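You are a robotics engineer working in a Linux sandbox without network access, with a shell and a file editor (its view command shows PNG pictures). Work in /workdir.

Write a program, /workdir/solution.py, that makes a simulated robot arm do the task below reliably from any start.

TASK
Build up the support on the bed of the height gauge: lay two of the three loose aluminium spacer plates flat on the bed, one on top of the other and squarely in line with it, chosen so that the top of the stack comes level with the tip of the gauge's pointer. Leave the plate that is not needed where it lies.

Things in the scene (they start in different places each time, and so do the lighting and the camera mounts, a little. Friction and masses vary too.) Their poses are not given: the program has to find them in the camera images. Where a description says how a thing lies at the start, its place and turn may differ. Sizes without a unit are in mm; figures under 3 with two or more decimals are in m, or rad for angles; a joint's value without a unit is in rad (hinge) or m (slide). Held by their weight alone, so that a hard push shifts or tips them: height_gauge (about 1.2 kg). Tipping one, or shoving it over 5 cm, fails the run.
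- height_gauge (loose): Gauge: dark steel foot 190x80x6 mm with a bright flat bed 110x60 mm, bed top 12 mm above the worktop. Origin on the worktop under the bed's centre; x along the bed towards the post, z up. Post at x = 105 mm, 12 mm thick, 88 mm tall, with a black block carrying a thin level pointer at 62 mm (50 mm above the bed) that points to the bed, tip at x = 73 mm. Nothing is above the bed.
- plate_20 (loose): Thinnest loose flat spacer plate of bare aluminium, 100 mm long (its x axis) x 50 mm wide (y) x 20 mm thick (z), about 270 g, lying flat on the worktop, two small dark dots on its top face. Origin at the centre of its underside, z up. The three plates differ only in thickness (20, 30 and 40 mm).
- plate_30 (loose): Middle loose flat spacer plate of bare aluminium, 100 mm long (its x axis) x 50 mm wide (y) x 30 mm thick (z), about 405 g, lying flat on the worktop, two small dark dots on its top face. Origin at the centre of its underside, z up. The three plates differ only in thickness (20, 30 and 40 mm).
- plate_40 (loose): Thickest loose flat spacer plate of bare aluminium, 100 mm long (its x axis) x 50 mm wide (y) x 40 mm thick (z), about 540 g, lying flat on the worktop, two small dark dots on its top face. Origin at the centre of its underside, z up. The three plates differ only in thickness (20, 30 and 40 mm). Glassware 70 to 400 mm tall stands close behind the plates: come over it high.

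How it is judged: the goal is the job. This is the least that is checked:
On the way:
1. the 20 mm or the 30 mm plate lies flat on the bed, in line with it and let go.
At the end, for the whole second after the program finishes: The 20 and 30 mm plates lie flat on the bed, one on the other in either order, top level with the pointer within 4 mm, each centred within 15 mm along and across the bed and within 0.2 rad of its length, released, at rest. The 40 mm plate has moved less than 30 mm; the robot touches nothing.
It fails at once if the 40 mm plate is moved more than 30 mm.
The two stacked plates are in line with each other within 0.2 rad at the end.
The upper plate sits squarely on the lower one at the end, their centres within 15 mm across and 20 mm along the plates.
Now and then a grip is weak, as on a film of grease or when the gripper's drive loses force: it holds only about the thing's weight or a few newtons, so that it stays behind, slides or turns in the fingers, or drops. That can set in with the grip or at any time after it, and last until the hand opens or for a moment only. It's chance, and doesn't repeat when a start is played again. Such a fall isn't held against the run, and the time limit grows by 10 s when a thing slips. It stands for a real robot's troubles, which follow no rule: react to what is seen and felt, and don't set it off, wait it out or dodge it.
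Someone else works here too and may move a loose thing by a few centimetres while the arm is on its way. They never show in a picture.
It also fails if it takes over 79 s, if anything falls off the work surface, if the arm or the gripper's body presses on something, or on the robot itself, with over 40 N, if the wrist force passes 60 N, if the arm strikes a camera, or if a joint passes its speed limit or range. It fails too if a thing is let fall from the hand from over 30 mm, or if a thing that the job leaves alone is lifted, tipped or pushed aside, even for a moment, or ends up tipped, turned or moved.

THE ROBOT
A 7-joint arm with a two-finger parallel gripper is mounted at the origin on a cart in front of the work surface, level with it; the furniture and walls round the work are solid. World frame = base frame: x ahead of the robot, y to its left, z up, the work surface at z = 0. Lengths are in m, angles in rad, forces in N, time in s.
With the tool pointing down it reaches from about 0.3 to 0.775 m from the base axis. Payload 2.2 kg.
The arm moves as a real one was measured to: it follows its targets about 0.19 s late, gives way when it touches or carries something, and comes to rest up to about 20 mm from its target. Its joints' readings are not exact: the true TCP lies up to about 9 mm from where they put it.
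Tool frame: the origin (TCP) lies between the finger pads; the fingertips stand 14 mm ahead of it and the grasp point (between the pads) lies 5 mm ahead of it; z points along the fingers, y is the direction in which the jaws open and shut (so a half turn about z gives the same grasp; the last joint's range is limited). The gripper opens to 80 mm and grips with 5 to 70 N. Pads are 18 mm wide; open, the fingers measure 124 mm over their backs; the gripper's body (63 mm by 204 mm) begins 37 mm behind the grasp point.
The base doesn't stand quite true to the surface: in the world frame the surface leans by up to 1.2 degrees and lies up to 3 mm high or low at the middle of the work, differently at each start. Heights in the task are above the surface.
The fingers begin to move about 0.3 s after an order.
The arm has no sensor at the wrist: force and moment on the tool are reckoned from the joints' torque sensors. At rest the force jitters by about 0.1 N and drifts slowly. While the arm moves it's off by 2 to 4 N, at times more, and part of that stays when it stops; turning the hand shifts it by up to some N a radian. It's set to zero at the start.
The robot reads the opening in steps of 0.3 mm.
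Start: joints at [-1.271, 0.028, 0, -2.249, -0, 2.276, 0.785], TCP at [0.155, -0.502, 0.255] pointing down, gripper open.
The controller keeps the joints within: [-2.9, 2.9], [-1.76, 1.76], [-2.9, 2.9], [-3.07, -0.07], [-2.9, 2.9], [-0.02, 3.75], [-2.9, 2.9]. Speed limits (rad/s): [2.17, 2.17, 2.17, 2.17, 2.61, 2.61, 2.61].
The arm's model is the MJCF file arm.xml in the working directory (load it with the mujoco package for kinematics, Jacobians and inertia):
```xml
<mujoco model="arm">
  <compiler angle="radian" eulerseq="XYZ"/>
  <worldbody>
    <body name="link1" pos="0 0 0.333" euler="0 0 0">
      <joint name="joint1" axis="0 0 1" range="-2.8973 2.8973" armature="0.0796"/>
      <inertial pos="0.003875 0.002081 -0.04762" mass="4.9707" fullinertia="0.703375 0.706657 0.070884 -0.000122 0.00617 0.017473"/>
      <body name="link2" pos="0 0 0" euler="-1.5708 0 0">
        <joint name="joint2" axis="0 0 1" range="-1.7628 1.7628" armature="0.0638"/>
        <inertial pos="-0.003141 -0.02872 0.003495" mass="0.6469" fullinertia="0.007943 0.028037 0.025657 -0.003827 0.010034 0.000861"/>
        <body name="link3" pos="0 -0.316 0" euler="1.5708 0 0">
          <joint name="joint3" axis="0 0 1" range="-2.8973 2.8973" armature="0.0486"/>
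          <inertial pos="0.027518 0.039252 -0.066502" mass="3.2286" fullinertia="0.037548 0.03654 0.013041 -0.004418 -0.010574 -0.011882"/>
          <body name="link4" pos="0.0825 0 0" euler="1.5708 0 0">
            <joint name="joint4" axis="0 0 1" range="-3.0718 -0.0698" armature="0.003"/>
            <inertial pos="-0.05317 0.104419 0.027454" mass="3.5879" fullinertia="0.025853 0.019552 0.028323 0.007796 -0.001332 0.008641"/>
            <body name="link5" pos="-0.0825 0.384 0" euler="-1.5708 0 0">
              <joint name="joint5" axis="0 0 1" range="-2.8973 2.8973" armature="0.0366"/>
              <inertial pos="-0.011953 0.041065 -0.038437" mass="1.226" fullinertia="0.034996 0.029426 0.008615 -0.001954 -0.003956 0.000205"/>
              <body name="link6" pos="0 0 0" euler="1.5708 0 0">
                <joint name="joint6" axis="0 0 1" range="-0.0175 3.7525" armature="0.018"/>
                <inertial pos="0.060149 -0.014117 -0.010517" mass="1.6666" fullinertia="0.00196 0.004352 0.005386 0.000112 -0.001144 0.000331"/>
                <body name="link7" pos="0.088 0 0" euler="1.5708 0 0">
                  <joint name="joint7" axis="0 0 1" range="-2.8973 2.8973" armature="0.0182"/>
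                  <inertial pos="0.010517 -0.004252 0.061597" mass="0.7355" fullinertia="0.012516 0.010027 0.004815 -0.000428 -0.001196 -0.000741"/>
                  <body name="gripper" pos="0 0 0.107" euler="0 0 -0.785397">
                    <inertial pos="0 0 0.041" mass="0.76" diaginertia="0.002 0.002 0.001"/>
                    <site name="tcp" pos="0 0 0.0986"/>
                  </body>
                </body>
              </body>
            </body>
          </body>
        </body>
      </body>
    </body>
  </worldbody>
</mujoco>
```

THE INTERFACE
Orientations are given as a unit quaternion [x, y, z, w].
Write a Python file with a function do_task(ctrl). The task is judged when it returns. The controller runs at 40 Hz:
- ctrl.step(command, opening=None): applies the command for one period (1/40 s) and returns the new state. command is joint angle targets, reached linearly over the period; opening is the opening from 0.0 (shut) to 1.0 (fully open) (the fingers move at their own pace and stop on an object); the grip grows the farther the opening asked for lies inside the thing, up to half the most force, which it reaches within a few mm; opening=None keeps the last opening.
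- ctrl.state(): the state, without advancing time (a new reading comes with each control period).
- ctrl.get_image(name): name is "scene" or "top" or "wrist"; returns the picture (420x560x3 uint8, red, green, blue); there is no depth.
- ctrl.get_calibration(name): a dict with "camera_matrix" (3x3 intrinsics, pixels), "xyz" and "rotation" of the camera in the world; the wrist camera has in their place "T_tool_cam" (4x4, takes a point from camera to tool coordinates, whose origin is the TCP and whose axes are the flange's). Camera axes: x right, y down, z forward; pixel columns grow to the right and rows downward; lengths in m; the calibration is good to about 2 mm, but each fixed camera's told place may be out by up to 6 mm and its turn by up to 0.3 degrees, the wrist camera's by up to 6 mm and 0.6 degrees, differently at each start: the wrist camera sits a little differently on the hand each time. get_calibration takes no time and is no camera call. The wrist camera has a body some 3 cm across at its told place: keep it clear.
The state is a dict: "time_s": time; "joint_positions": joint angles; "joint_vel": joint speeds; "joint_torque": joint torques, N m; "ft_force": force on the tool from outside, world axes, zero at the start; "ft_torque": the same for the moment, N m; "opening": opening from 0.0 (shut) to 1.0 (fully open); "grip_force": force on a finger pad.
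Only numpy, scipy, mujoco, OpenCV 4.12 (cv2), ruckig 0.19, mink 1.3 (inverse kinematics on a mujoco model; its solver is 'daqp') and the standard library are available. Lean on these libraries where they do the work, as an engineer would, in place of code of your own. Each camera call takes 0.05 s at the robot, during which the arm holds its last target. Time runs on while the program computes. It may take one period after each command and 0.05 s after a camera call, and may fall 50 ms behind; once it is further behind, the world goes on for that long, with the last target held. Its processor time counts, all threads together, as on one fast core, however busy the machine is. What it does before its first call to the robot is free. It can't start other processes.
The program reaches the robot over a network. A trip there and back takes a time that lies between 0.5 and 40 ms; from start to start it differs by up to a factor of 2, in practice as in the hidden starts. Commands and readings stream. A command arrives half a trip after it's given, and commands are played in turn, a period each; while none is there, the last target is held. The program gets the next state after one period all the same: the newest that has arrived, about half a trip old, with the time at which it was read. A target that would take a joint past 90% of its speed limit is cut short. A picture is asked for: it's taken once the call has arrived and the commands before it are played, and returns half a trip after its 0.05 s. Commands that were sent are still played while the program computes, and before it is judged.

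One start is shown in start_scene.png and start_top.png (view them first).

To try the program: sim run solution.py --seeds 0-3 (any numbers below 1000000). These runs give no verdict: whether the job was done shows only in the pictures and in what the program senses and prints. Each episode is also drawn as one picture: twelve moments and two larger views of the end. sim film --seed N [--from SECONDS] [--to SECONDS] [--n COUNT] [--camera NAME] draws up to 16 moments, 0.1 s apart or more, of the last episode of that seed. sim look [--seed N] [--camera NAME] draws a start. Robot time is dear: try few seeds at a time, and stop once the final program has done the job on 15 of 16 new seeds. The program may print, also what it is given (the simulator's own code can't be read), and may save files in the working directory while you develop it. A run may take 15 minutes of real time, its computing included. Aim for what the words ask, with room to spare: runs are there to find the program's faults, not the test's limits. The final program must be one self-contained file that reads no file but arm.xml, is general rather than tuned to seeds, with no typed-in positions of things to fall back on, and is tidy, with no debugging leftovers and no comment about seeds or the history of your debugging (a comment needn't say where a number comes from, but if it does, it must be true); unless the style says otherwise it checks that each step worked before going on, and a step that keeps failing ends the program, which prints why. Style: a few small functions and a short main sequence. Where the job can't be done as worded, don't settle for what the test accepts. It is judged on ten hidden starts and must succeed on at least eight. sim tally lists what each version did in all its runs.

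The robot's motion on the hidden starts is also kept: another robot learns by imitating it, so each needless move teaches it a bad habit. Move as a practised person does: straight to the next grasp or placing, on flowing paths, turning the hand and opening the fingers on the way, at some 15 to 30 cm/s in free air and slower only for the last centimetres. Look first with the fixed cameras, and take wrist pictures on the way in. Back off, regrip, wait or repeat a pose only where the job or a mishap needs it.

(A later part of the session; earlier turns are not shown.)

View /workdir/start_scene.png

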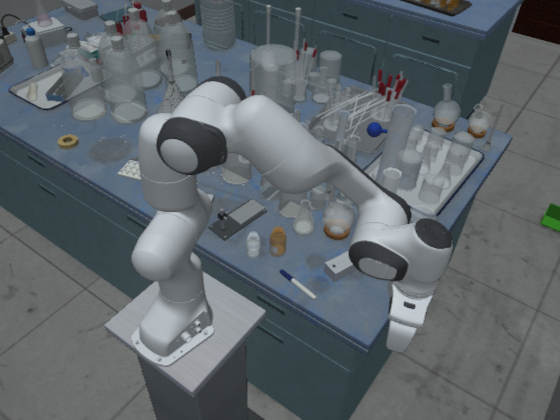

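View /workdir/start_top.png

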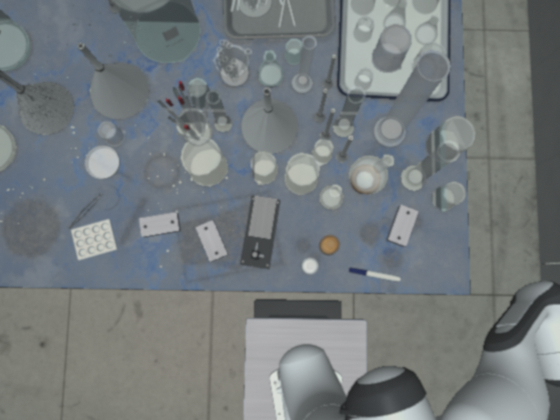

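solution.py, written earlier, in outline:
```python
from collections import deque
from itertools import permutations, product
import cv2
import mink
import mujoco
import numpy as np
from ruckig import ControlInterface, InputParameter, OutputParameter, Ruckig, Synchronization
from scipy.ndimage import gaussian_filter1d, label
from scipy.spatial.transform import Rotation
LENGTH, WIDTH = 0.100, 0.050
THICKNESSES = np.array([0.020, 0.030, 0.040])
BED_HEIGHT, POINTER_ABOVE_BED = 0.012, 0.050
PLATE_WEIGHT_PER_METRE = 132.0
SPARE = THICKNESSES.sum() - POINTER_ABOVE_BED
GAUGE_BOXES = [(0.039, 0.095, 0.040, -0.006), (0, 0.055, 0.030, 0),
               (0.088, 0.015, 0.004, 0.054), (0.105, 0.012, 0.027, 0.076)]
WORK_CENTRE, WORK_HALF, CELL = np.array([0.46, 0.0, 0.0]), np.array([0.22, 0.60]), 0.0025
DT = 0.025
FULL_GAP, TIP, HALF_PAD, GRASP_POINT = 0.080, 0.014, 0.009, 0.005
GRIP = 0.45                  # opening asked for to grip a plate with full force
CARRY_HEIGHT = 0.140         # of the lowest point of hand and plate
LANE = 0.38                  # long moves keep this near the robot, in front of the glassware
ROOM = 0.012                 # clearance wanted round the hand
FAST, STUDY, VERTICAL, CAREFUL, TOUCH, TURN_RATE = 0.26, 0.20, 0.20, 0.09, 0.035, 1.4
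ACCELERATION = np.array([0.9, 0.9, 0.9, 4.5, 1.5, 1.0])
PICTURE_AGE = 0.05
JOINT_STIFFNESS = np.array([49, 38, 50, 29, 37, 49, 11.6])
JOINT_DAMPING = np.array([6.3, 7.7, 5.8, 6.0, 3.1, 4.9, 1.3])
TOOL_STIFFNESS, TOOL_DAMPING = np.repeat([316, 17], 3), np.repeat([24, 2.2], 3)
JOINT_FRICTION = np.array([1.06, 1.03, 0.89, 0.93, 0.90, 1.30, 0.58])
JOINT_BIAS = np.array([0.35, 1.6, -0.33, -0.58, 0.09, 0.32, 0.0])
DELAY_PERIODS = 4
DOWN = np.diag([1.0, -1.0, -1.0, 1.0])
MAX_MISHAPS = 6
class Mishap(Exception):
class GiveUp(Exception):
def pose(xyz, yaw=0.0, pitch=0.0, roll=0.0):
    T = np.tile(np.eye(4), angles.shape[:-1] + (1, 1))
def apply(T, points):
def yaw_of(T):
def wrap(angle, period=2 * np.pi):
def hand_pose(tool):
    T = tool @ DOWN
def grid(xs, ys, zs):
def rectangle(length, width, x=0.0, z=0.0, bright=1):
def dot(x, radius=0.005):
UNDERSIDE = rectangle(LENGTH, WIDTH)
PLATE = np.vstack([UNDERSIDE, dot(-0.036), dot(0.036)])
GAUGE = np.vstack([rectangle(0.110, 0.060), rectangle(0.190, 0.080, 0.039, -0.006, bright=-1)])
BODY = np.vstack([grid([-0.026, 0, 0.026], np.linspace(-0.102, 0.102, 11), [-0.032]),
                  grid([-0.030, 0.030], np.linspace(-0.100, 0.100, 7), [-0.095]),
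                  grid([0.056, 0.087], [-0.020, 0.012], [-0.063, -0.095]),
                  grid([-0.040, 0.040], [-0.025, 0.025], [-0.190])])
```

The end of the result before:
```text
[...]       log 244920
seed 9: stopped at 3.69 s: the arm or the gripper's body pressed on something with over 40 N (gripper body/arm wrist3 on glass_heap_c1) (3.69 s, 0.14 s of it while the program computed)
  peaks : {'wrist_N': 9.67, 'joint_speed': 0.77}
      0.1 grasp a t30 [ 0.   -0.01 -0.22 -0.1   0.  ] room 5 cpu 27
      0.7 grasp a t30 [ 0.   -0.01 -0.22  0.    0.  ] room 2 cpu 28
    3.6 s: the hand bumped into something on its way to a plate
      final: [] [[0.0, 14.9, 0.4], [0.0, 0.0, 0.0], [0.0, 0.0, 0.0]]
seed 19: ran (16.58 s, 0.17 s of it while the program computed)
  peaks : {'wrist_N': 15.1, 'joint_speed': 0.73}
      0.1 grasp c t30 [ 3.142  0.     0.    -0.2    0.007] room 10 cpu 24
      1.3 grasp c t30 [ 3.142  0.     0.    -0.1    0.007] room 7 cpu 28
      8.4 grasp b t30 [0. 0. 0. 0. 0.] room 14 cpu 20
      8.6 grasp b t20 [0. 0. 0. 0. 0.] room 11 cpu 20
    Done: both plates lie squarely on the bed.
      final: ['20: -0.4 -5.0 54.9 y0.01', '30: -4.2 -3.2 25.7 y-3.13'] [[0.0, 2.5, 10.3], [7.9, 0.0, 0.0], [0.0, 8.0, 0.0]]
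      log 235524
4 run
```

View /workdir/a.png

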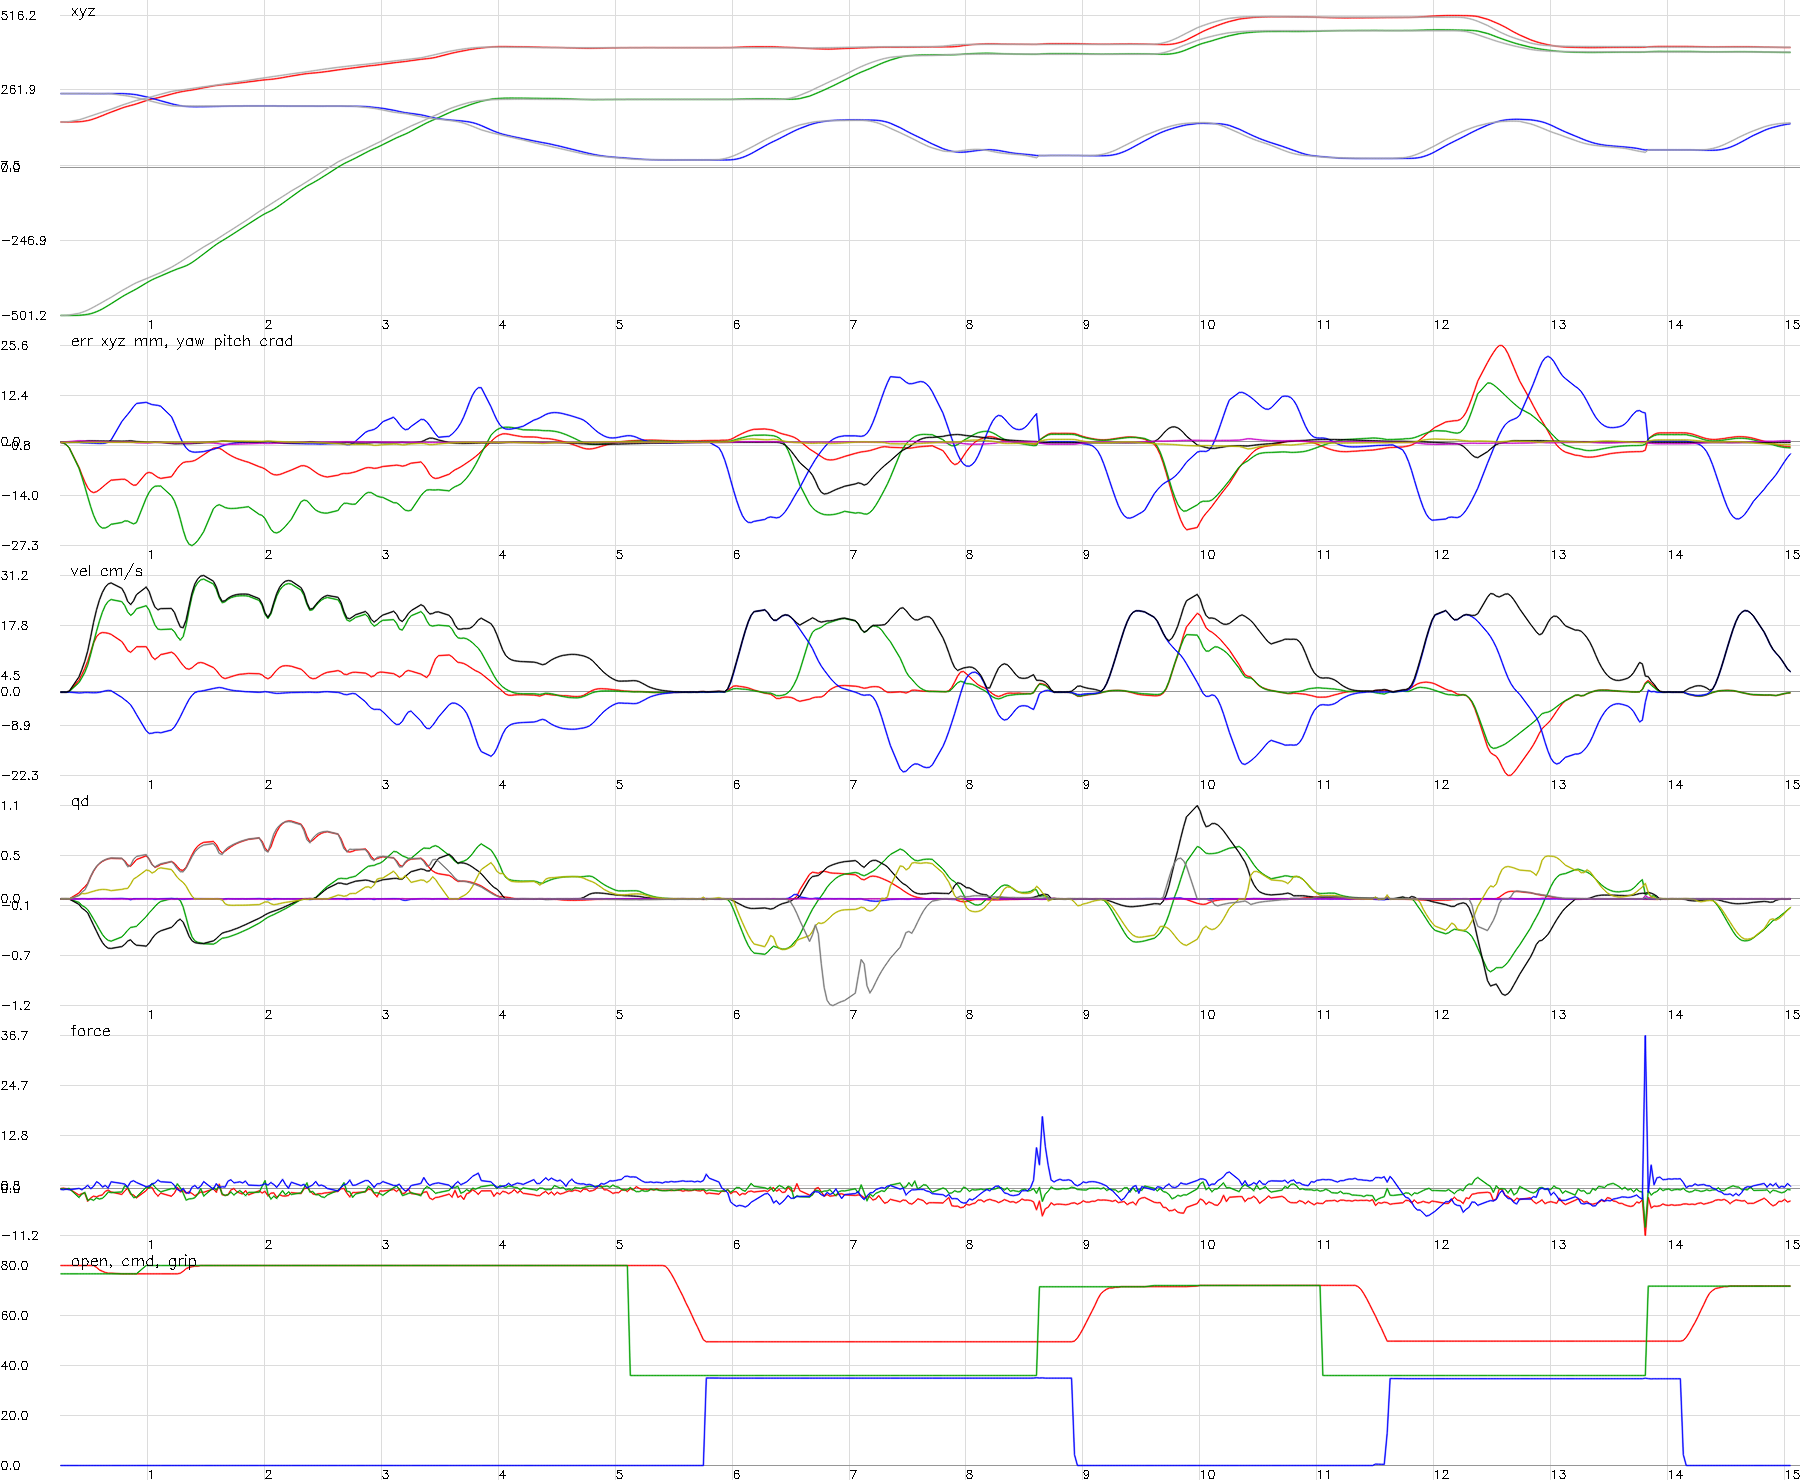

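```bash
cd /workdir; sim film --seed 9 --from 1.8 --to 3.69 --n 8; sim film --seed 9 --from 1.8 --to 3.69 --n 8 --camera top;  cat data/run244920.txt | cut -c1-170; sed -i 's/^        _L\["cal"\]=.*//; s/^    class P:/    _L["cal"]={n:ctrl.get_calibration(n) for n in("top","scene","wrist")}\n    class P:/' dev_tail.py; ls -t pics | head -3
```

```text
picture: /workdir/pics/part_0_9.png
picture: /workdir/pics/part_1_9.png
0.38 z251
0.75 z251
0.96 z237 | c 382.2 -189.2 40.5 y0.25 [0.  0.  3.9]
1.18 z217 | c 383.1 -186.8 38.9 y0.25 [0.  0.  7.9]
1.53 z209 | c 380.6 -188.1 45.4 y0.25 [ 0.   2.8 11.7]
1.93 z209 | c 380.9 -180.4 45.1 y0.24 [ 0.   2.8 11.7]
2.28 z209 | c 381.2 -179.5 43.6 y0.24 [ 0.   2.8 11.7]
2.60 z209
2.83 z208
3.08 z196
3.31 z180 | b 414.6 241.4 33.0 y1.85 [3.7 0.  0. ]
3.55 z165 | b 415.1 244.4 31.4 y1.86 [7.4 0.  0. ]
3.91 z128 | b 411.9 244.3 26.6 y1.86 [7.4 0.  0. ]
4.28 z94 | b 410.5 243.0 26.1 y1.86 [7.4 0.  0. ]
== descend_on_plate done 5.10 [ 0.4067  0.2314  0.0305 -1.2786  0.      0.    ] [ 4.0700e-01  2.3160e-01  3.2200e-02 -1.2826e+00 -2.0000e-04  7.0000e-04] [-0.6 -0.2  3. ]
== pick done 5.78 [ 0.4067  0.2314  0.0262 -1.2786  0.      0.    ] [ 4.0720e-01  2.3160e-01  2.6200e-02 -1.2788e+00 -3.0000e-04  3.0000e-04] [-1.2 -0.5  3.5] 0.618559006
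5.86 z26 | held -9.9 -4.0 0.8 y-0.01 True p-0.000
6.25 z74 | held -9.9 -4.1 0.8 y-0.01 True p0.000
6.63 z145 | held -9.9 -4.1 0.8 y-0.01 True p0.000
7.03 z160 | held -10.0 -4.1 0.9 y-0.01 True p0.000
7.41 z133 | a 512.0 465.3 43.3 y2.84 [0.5 3.4 0. ] | held -10.0 -4.1 0.8 y-0.01 True p0.000
7.78 z67 | G 409.9 391.9 16.7 y2.90 | held -10.0 -4.1 0.8 y-0.01 True p0.000
== descend_on_stack done 8.60 [ 0.4182  0.3847  0.0413 -0.2454  0.0009 -0.0031] [ 0.4182  0.3847  0.0413 -0.2454  0.0009 -0.0031] [-5.  -1.   9.8] 0.6185590062111801 35.0
9.58 z109 | G 410.0 392.3 23.2 y2.90 | a 511.7 460.7 47.9 y2.82 [1.4 6.  0. ] | b 413.6 391.9 51.5 y-0.25 [7.4 0.  0. ]
== rise done 9.58 [ 0.4182  0.3847  0.1089 -0.2454  0.0009 -0.0031] [ 0.4185  0.3854  0.1033 -0.2462  0.0031 -0.0056] [-3.7  0.3 -0.4] 0.8941863354037266 0.0
9.95 z150 | G 415.8 397.3 21.9 y2.89 | a 515.2 464.7 44.0 y2.82 [1.4 6.  0. ] | b 417.8 397.5 44.4 y-0.24 [7.4 0.  0. ]
10.31 z132 | a 512.9 465.2 42.2 y2.83 [1.4 6.  0. ] | b 415.7 396.9 41.9 y-0.24 [7.4 0.  0. ]
10.68 z75 | a 510.5 464.4 38.8 y2.82 [1.4 6.  0. ]
== descend_on_plate done 11.03 [ 0.5107  0.4645  0.0369 -0.3212  0.     -0.    ] [ 0.5099  0.4634  0.038  -0.314   0.0011 -0.0014] [-3.5 -0.6  2.1] 0.9005962732919254 0.0
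== pick done 11.62 [ 0.5106  0.4644  0.0319 -0.3217  0.     -0.    ] [ 0.5092  0.4652  0.0312 -0.319   0.     -0.0011] [-3.7 -1.5  3. ] 0.6217639751552795 34.786500334739
11.71 z32 | held 1.8 -3.8 -10.7 y-0.01 True p-0.000
12.07 z75 | held 1.8 -3.8 -10.6 y-0.01 True p-0.000
12.43 z142 | b 411.2 394.9 41.6 y-0.24 [7.4 0.  0. ] | held 1.8 -3.9 -10.6 y-0.01 True p-0.000
12.80 z157 | held 1.8 -3.8 -10.6 y-0.01 True p-0.000
13.18 z104 | held 1.8 -3.9 -10.6 y-0.01 True p-0.000
== descend_on_stack done 13.81 [ 0.4087  0.3923  0.0601 -0.255   0.0006 -0.0005] [ 0.4087  0.3923  0.0601 -0.255   0.0006 -0.0005] [-11.2  -9.2  36.7] 0.6217639751552795 
14.80 z125 | G 409.8 392.3 23.9 y2.90 | a 414.5 397.7 77.6 y-0.26 [1.4 6.  0. ]
== rise done 14.80 [ 0.4087  0.3923  0.125  -0.255   0.0006 -0.0005] [ 0.4092  0.3924  0.122  -0.2554  0.0029 -0.0041] [-2.  -0.   1.5] 0.8973913043478261 0.0
part_1_9.png
part_0_9.png
film_40_19.png
```

View /workdir/pics/part_0_9.png

View /workdir/pics/part_1_9.png

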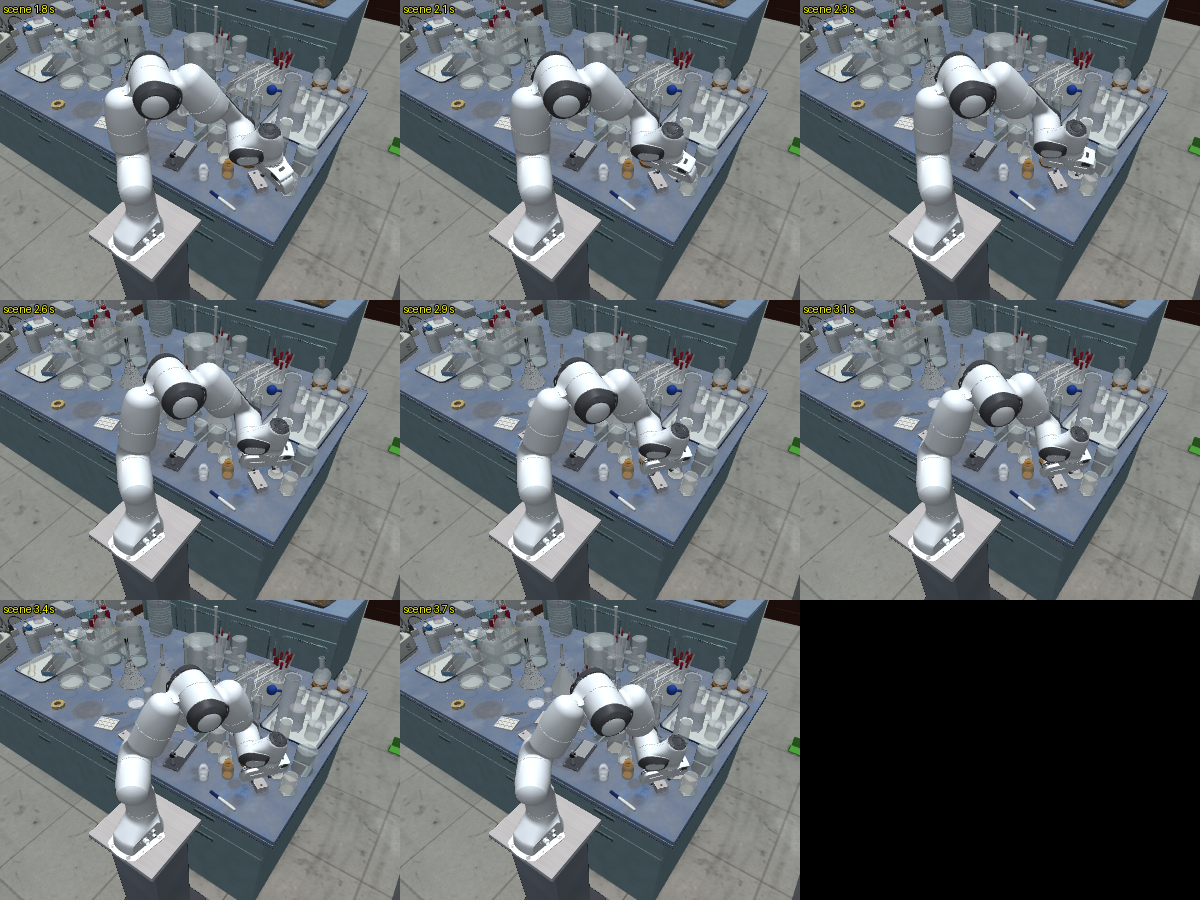

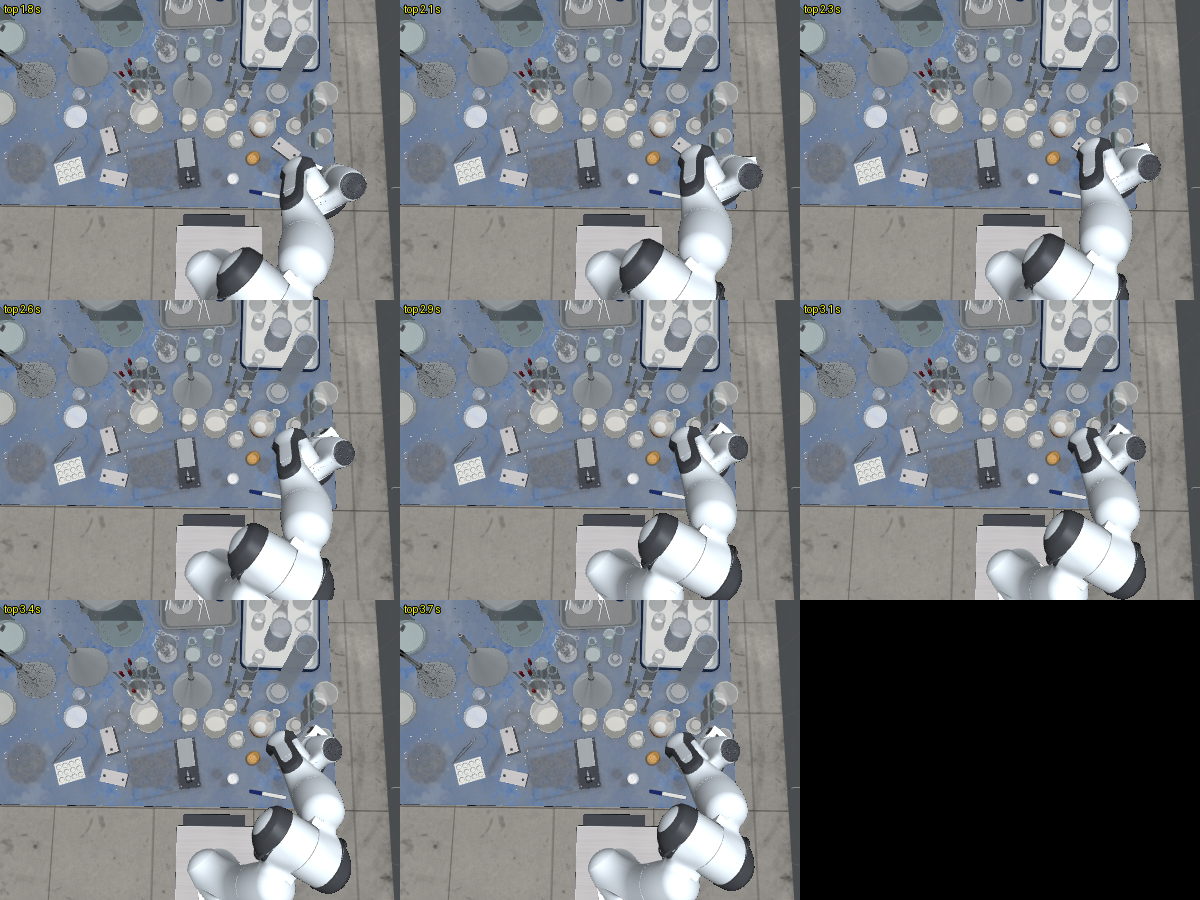

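```bash
cd /workdir; cat > t11.py <<'E'
import solution as S, numpy as np, pickle, glob, cv2
from solution import *
def fixed(im,cal):
    T=pose(cal['xyz']);T[:3,:3]=Rotation.from_quat(cal['rotation']).as_matrix();return View(im,cal['camera_matrix'],T)
C=np.array([.46,-.2,0]);H=np.array([.17,.24]);cell=.001
def show(v,layer,z): return v.from_above(layer,C+[0,0,z],H,cell)[::-1,::-1]
def gridl(o):
    o=np.ascontiguousarray(np.clip(o,0,255).astype(np.uint8))
    for x in np.arange(.3,.63,.05): cv2.line(o,(0,int((.63-x)*1e3)),(999,int((.63-x)*1e3)),(255,255,0))
    for y in np.arange(-.4,.04,.05): cv2.line(o,(int((.04-y)*1e3),0),(int((.04-y)*1e3),999),(255,255,0))
    return o
rows=[]
for f in ("0","259733","259820","244920"):
    d=pickle.load(open(f"data/start{f}.pkl","rb"));v=fixed(d['top'],d['top_cal'])
    w=np.median(v.from_above(v.rgb, WORK_CENTRE, WORK_HALF, 4 * CELL)[:25], axis=(0, 1));n=np.log(cv2.GaussianBlur(v.rgb,(0,0),.6)/w+1e-3)
    ch=(n[...,0]-n[...,2]).astype(np.float32);print(np.log(w[2]/w[0]))
    rows.append(np.hstack([gridl(show(v,v.rgb,0)*1.3),cv2.applyColorMap(np.clip(show(v,ch,0)*800+40,0,255).astype(np.uint8),cv2.COLORMAP_TURBO)[...,::-1]]))
L=pickle.load(open("data/run259733.pkl","rb"));c=L["cal"]["wrist"];print(len(L["pics"]))
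o=[]
for t in (2.35,3.27,4.33,5.08):
    p=min(L["pics"],key=lambda p:abs(p[0]-t));v=View(p[2],c["camera_matrix"],p[3]@c["T_tool_cam"]);o.append(gridl(show(v,v.rgb,0.005)*1.3))
cv2.imwrite("a.png",np.hstack([np.vstack(rows),np.vstack(o)])[...,::-1])
E
python t11.py
```

View /workdir/a.png

```text
0.18144692
0.1918039
0.2297881
0.17790198
54
```

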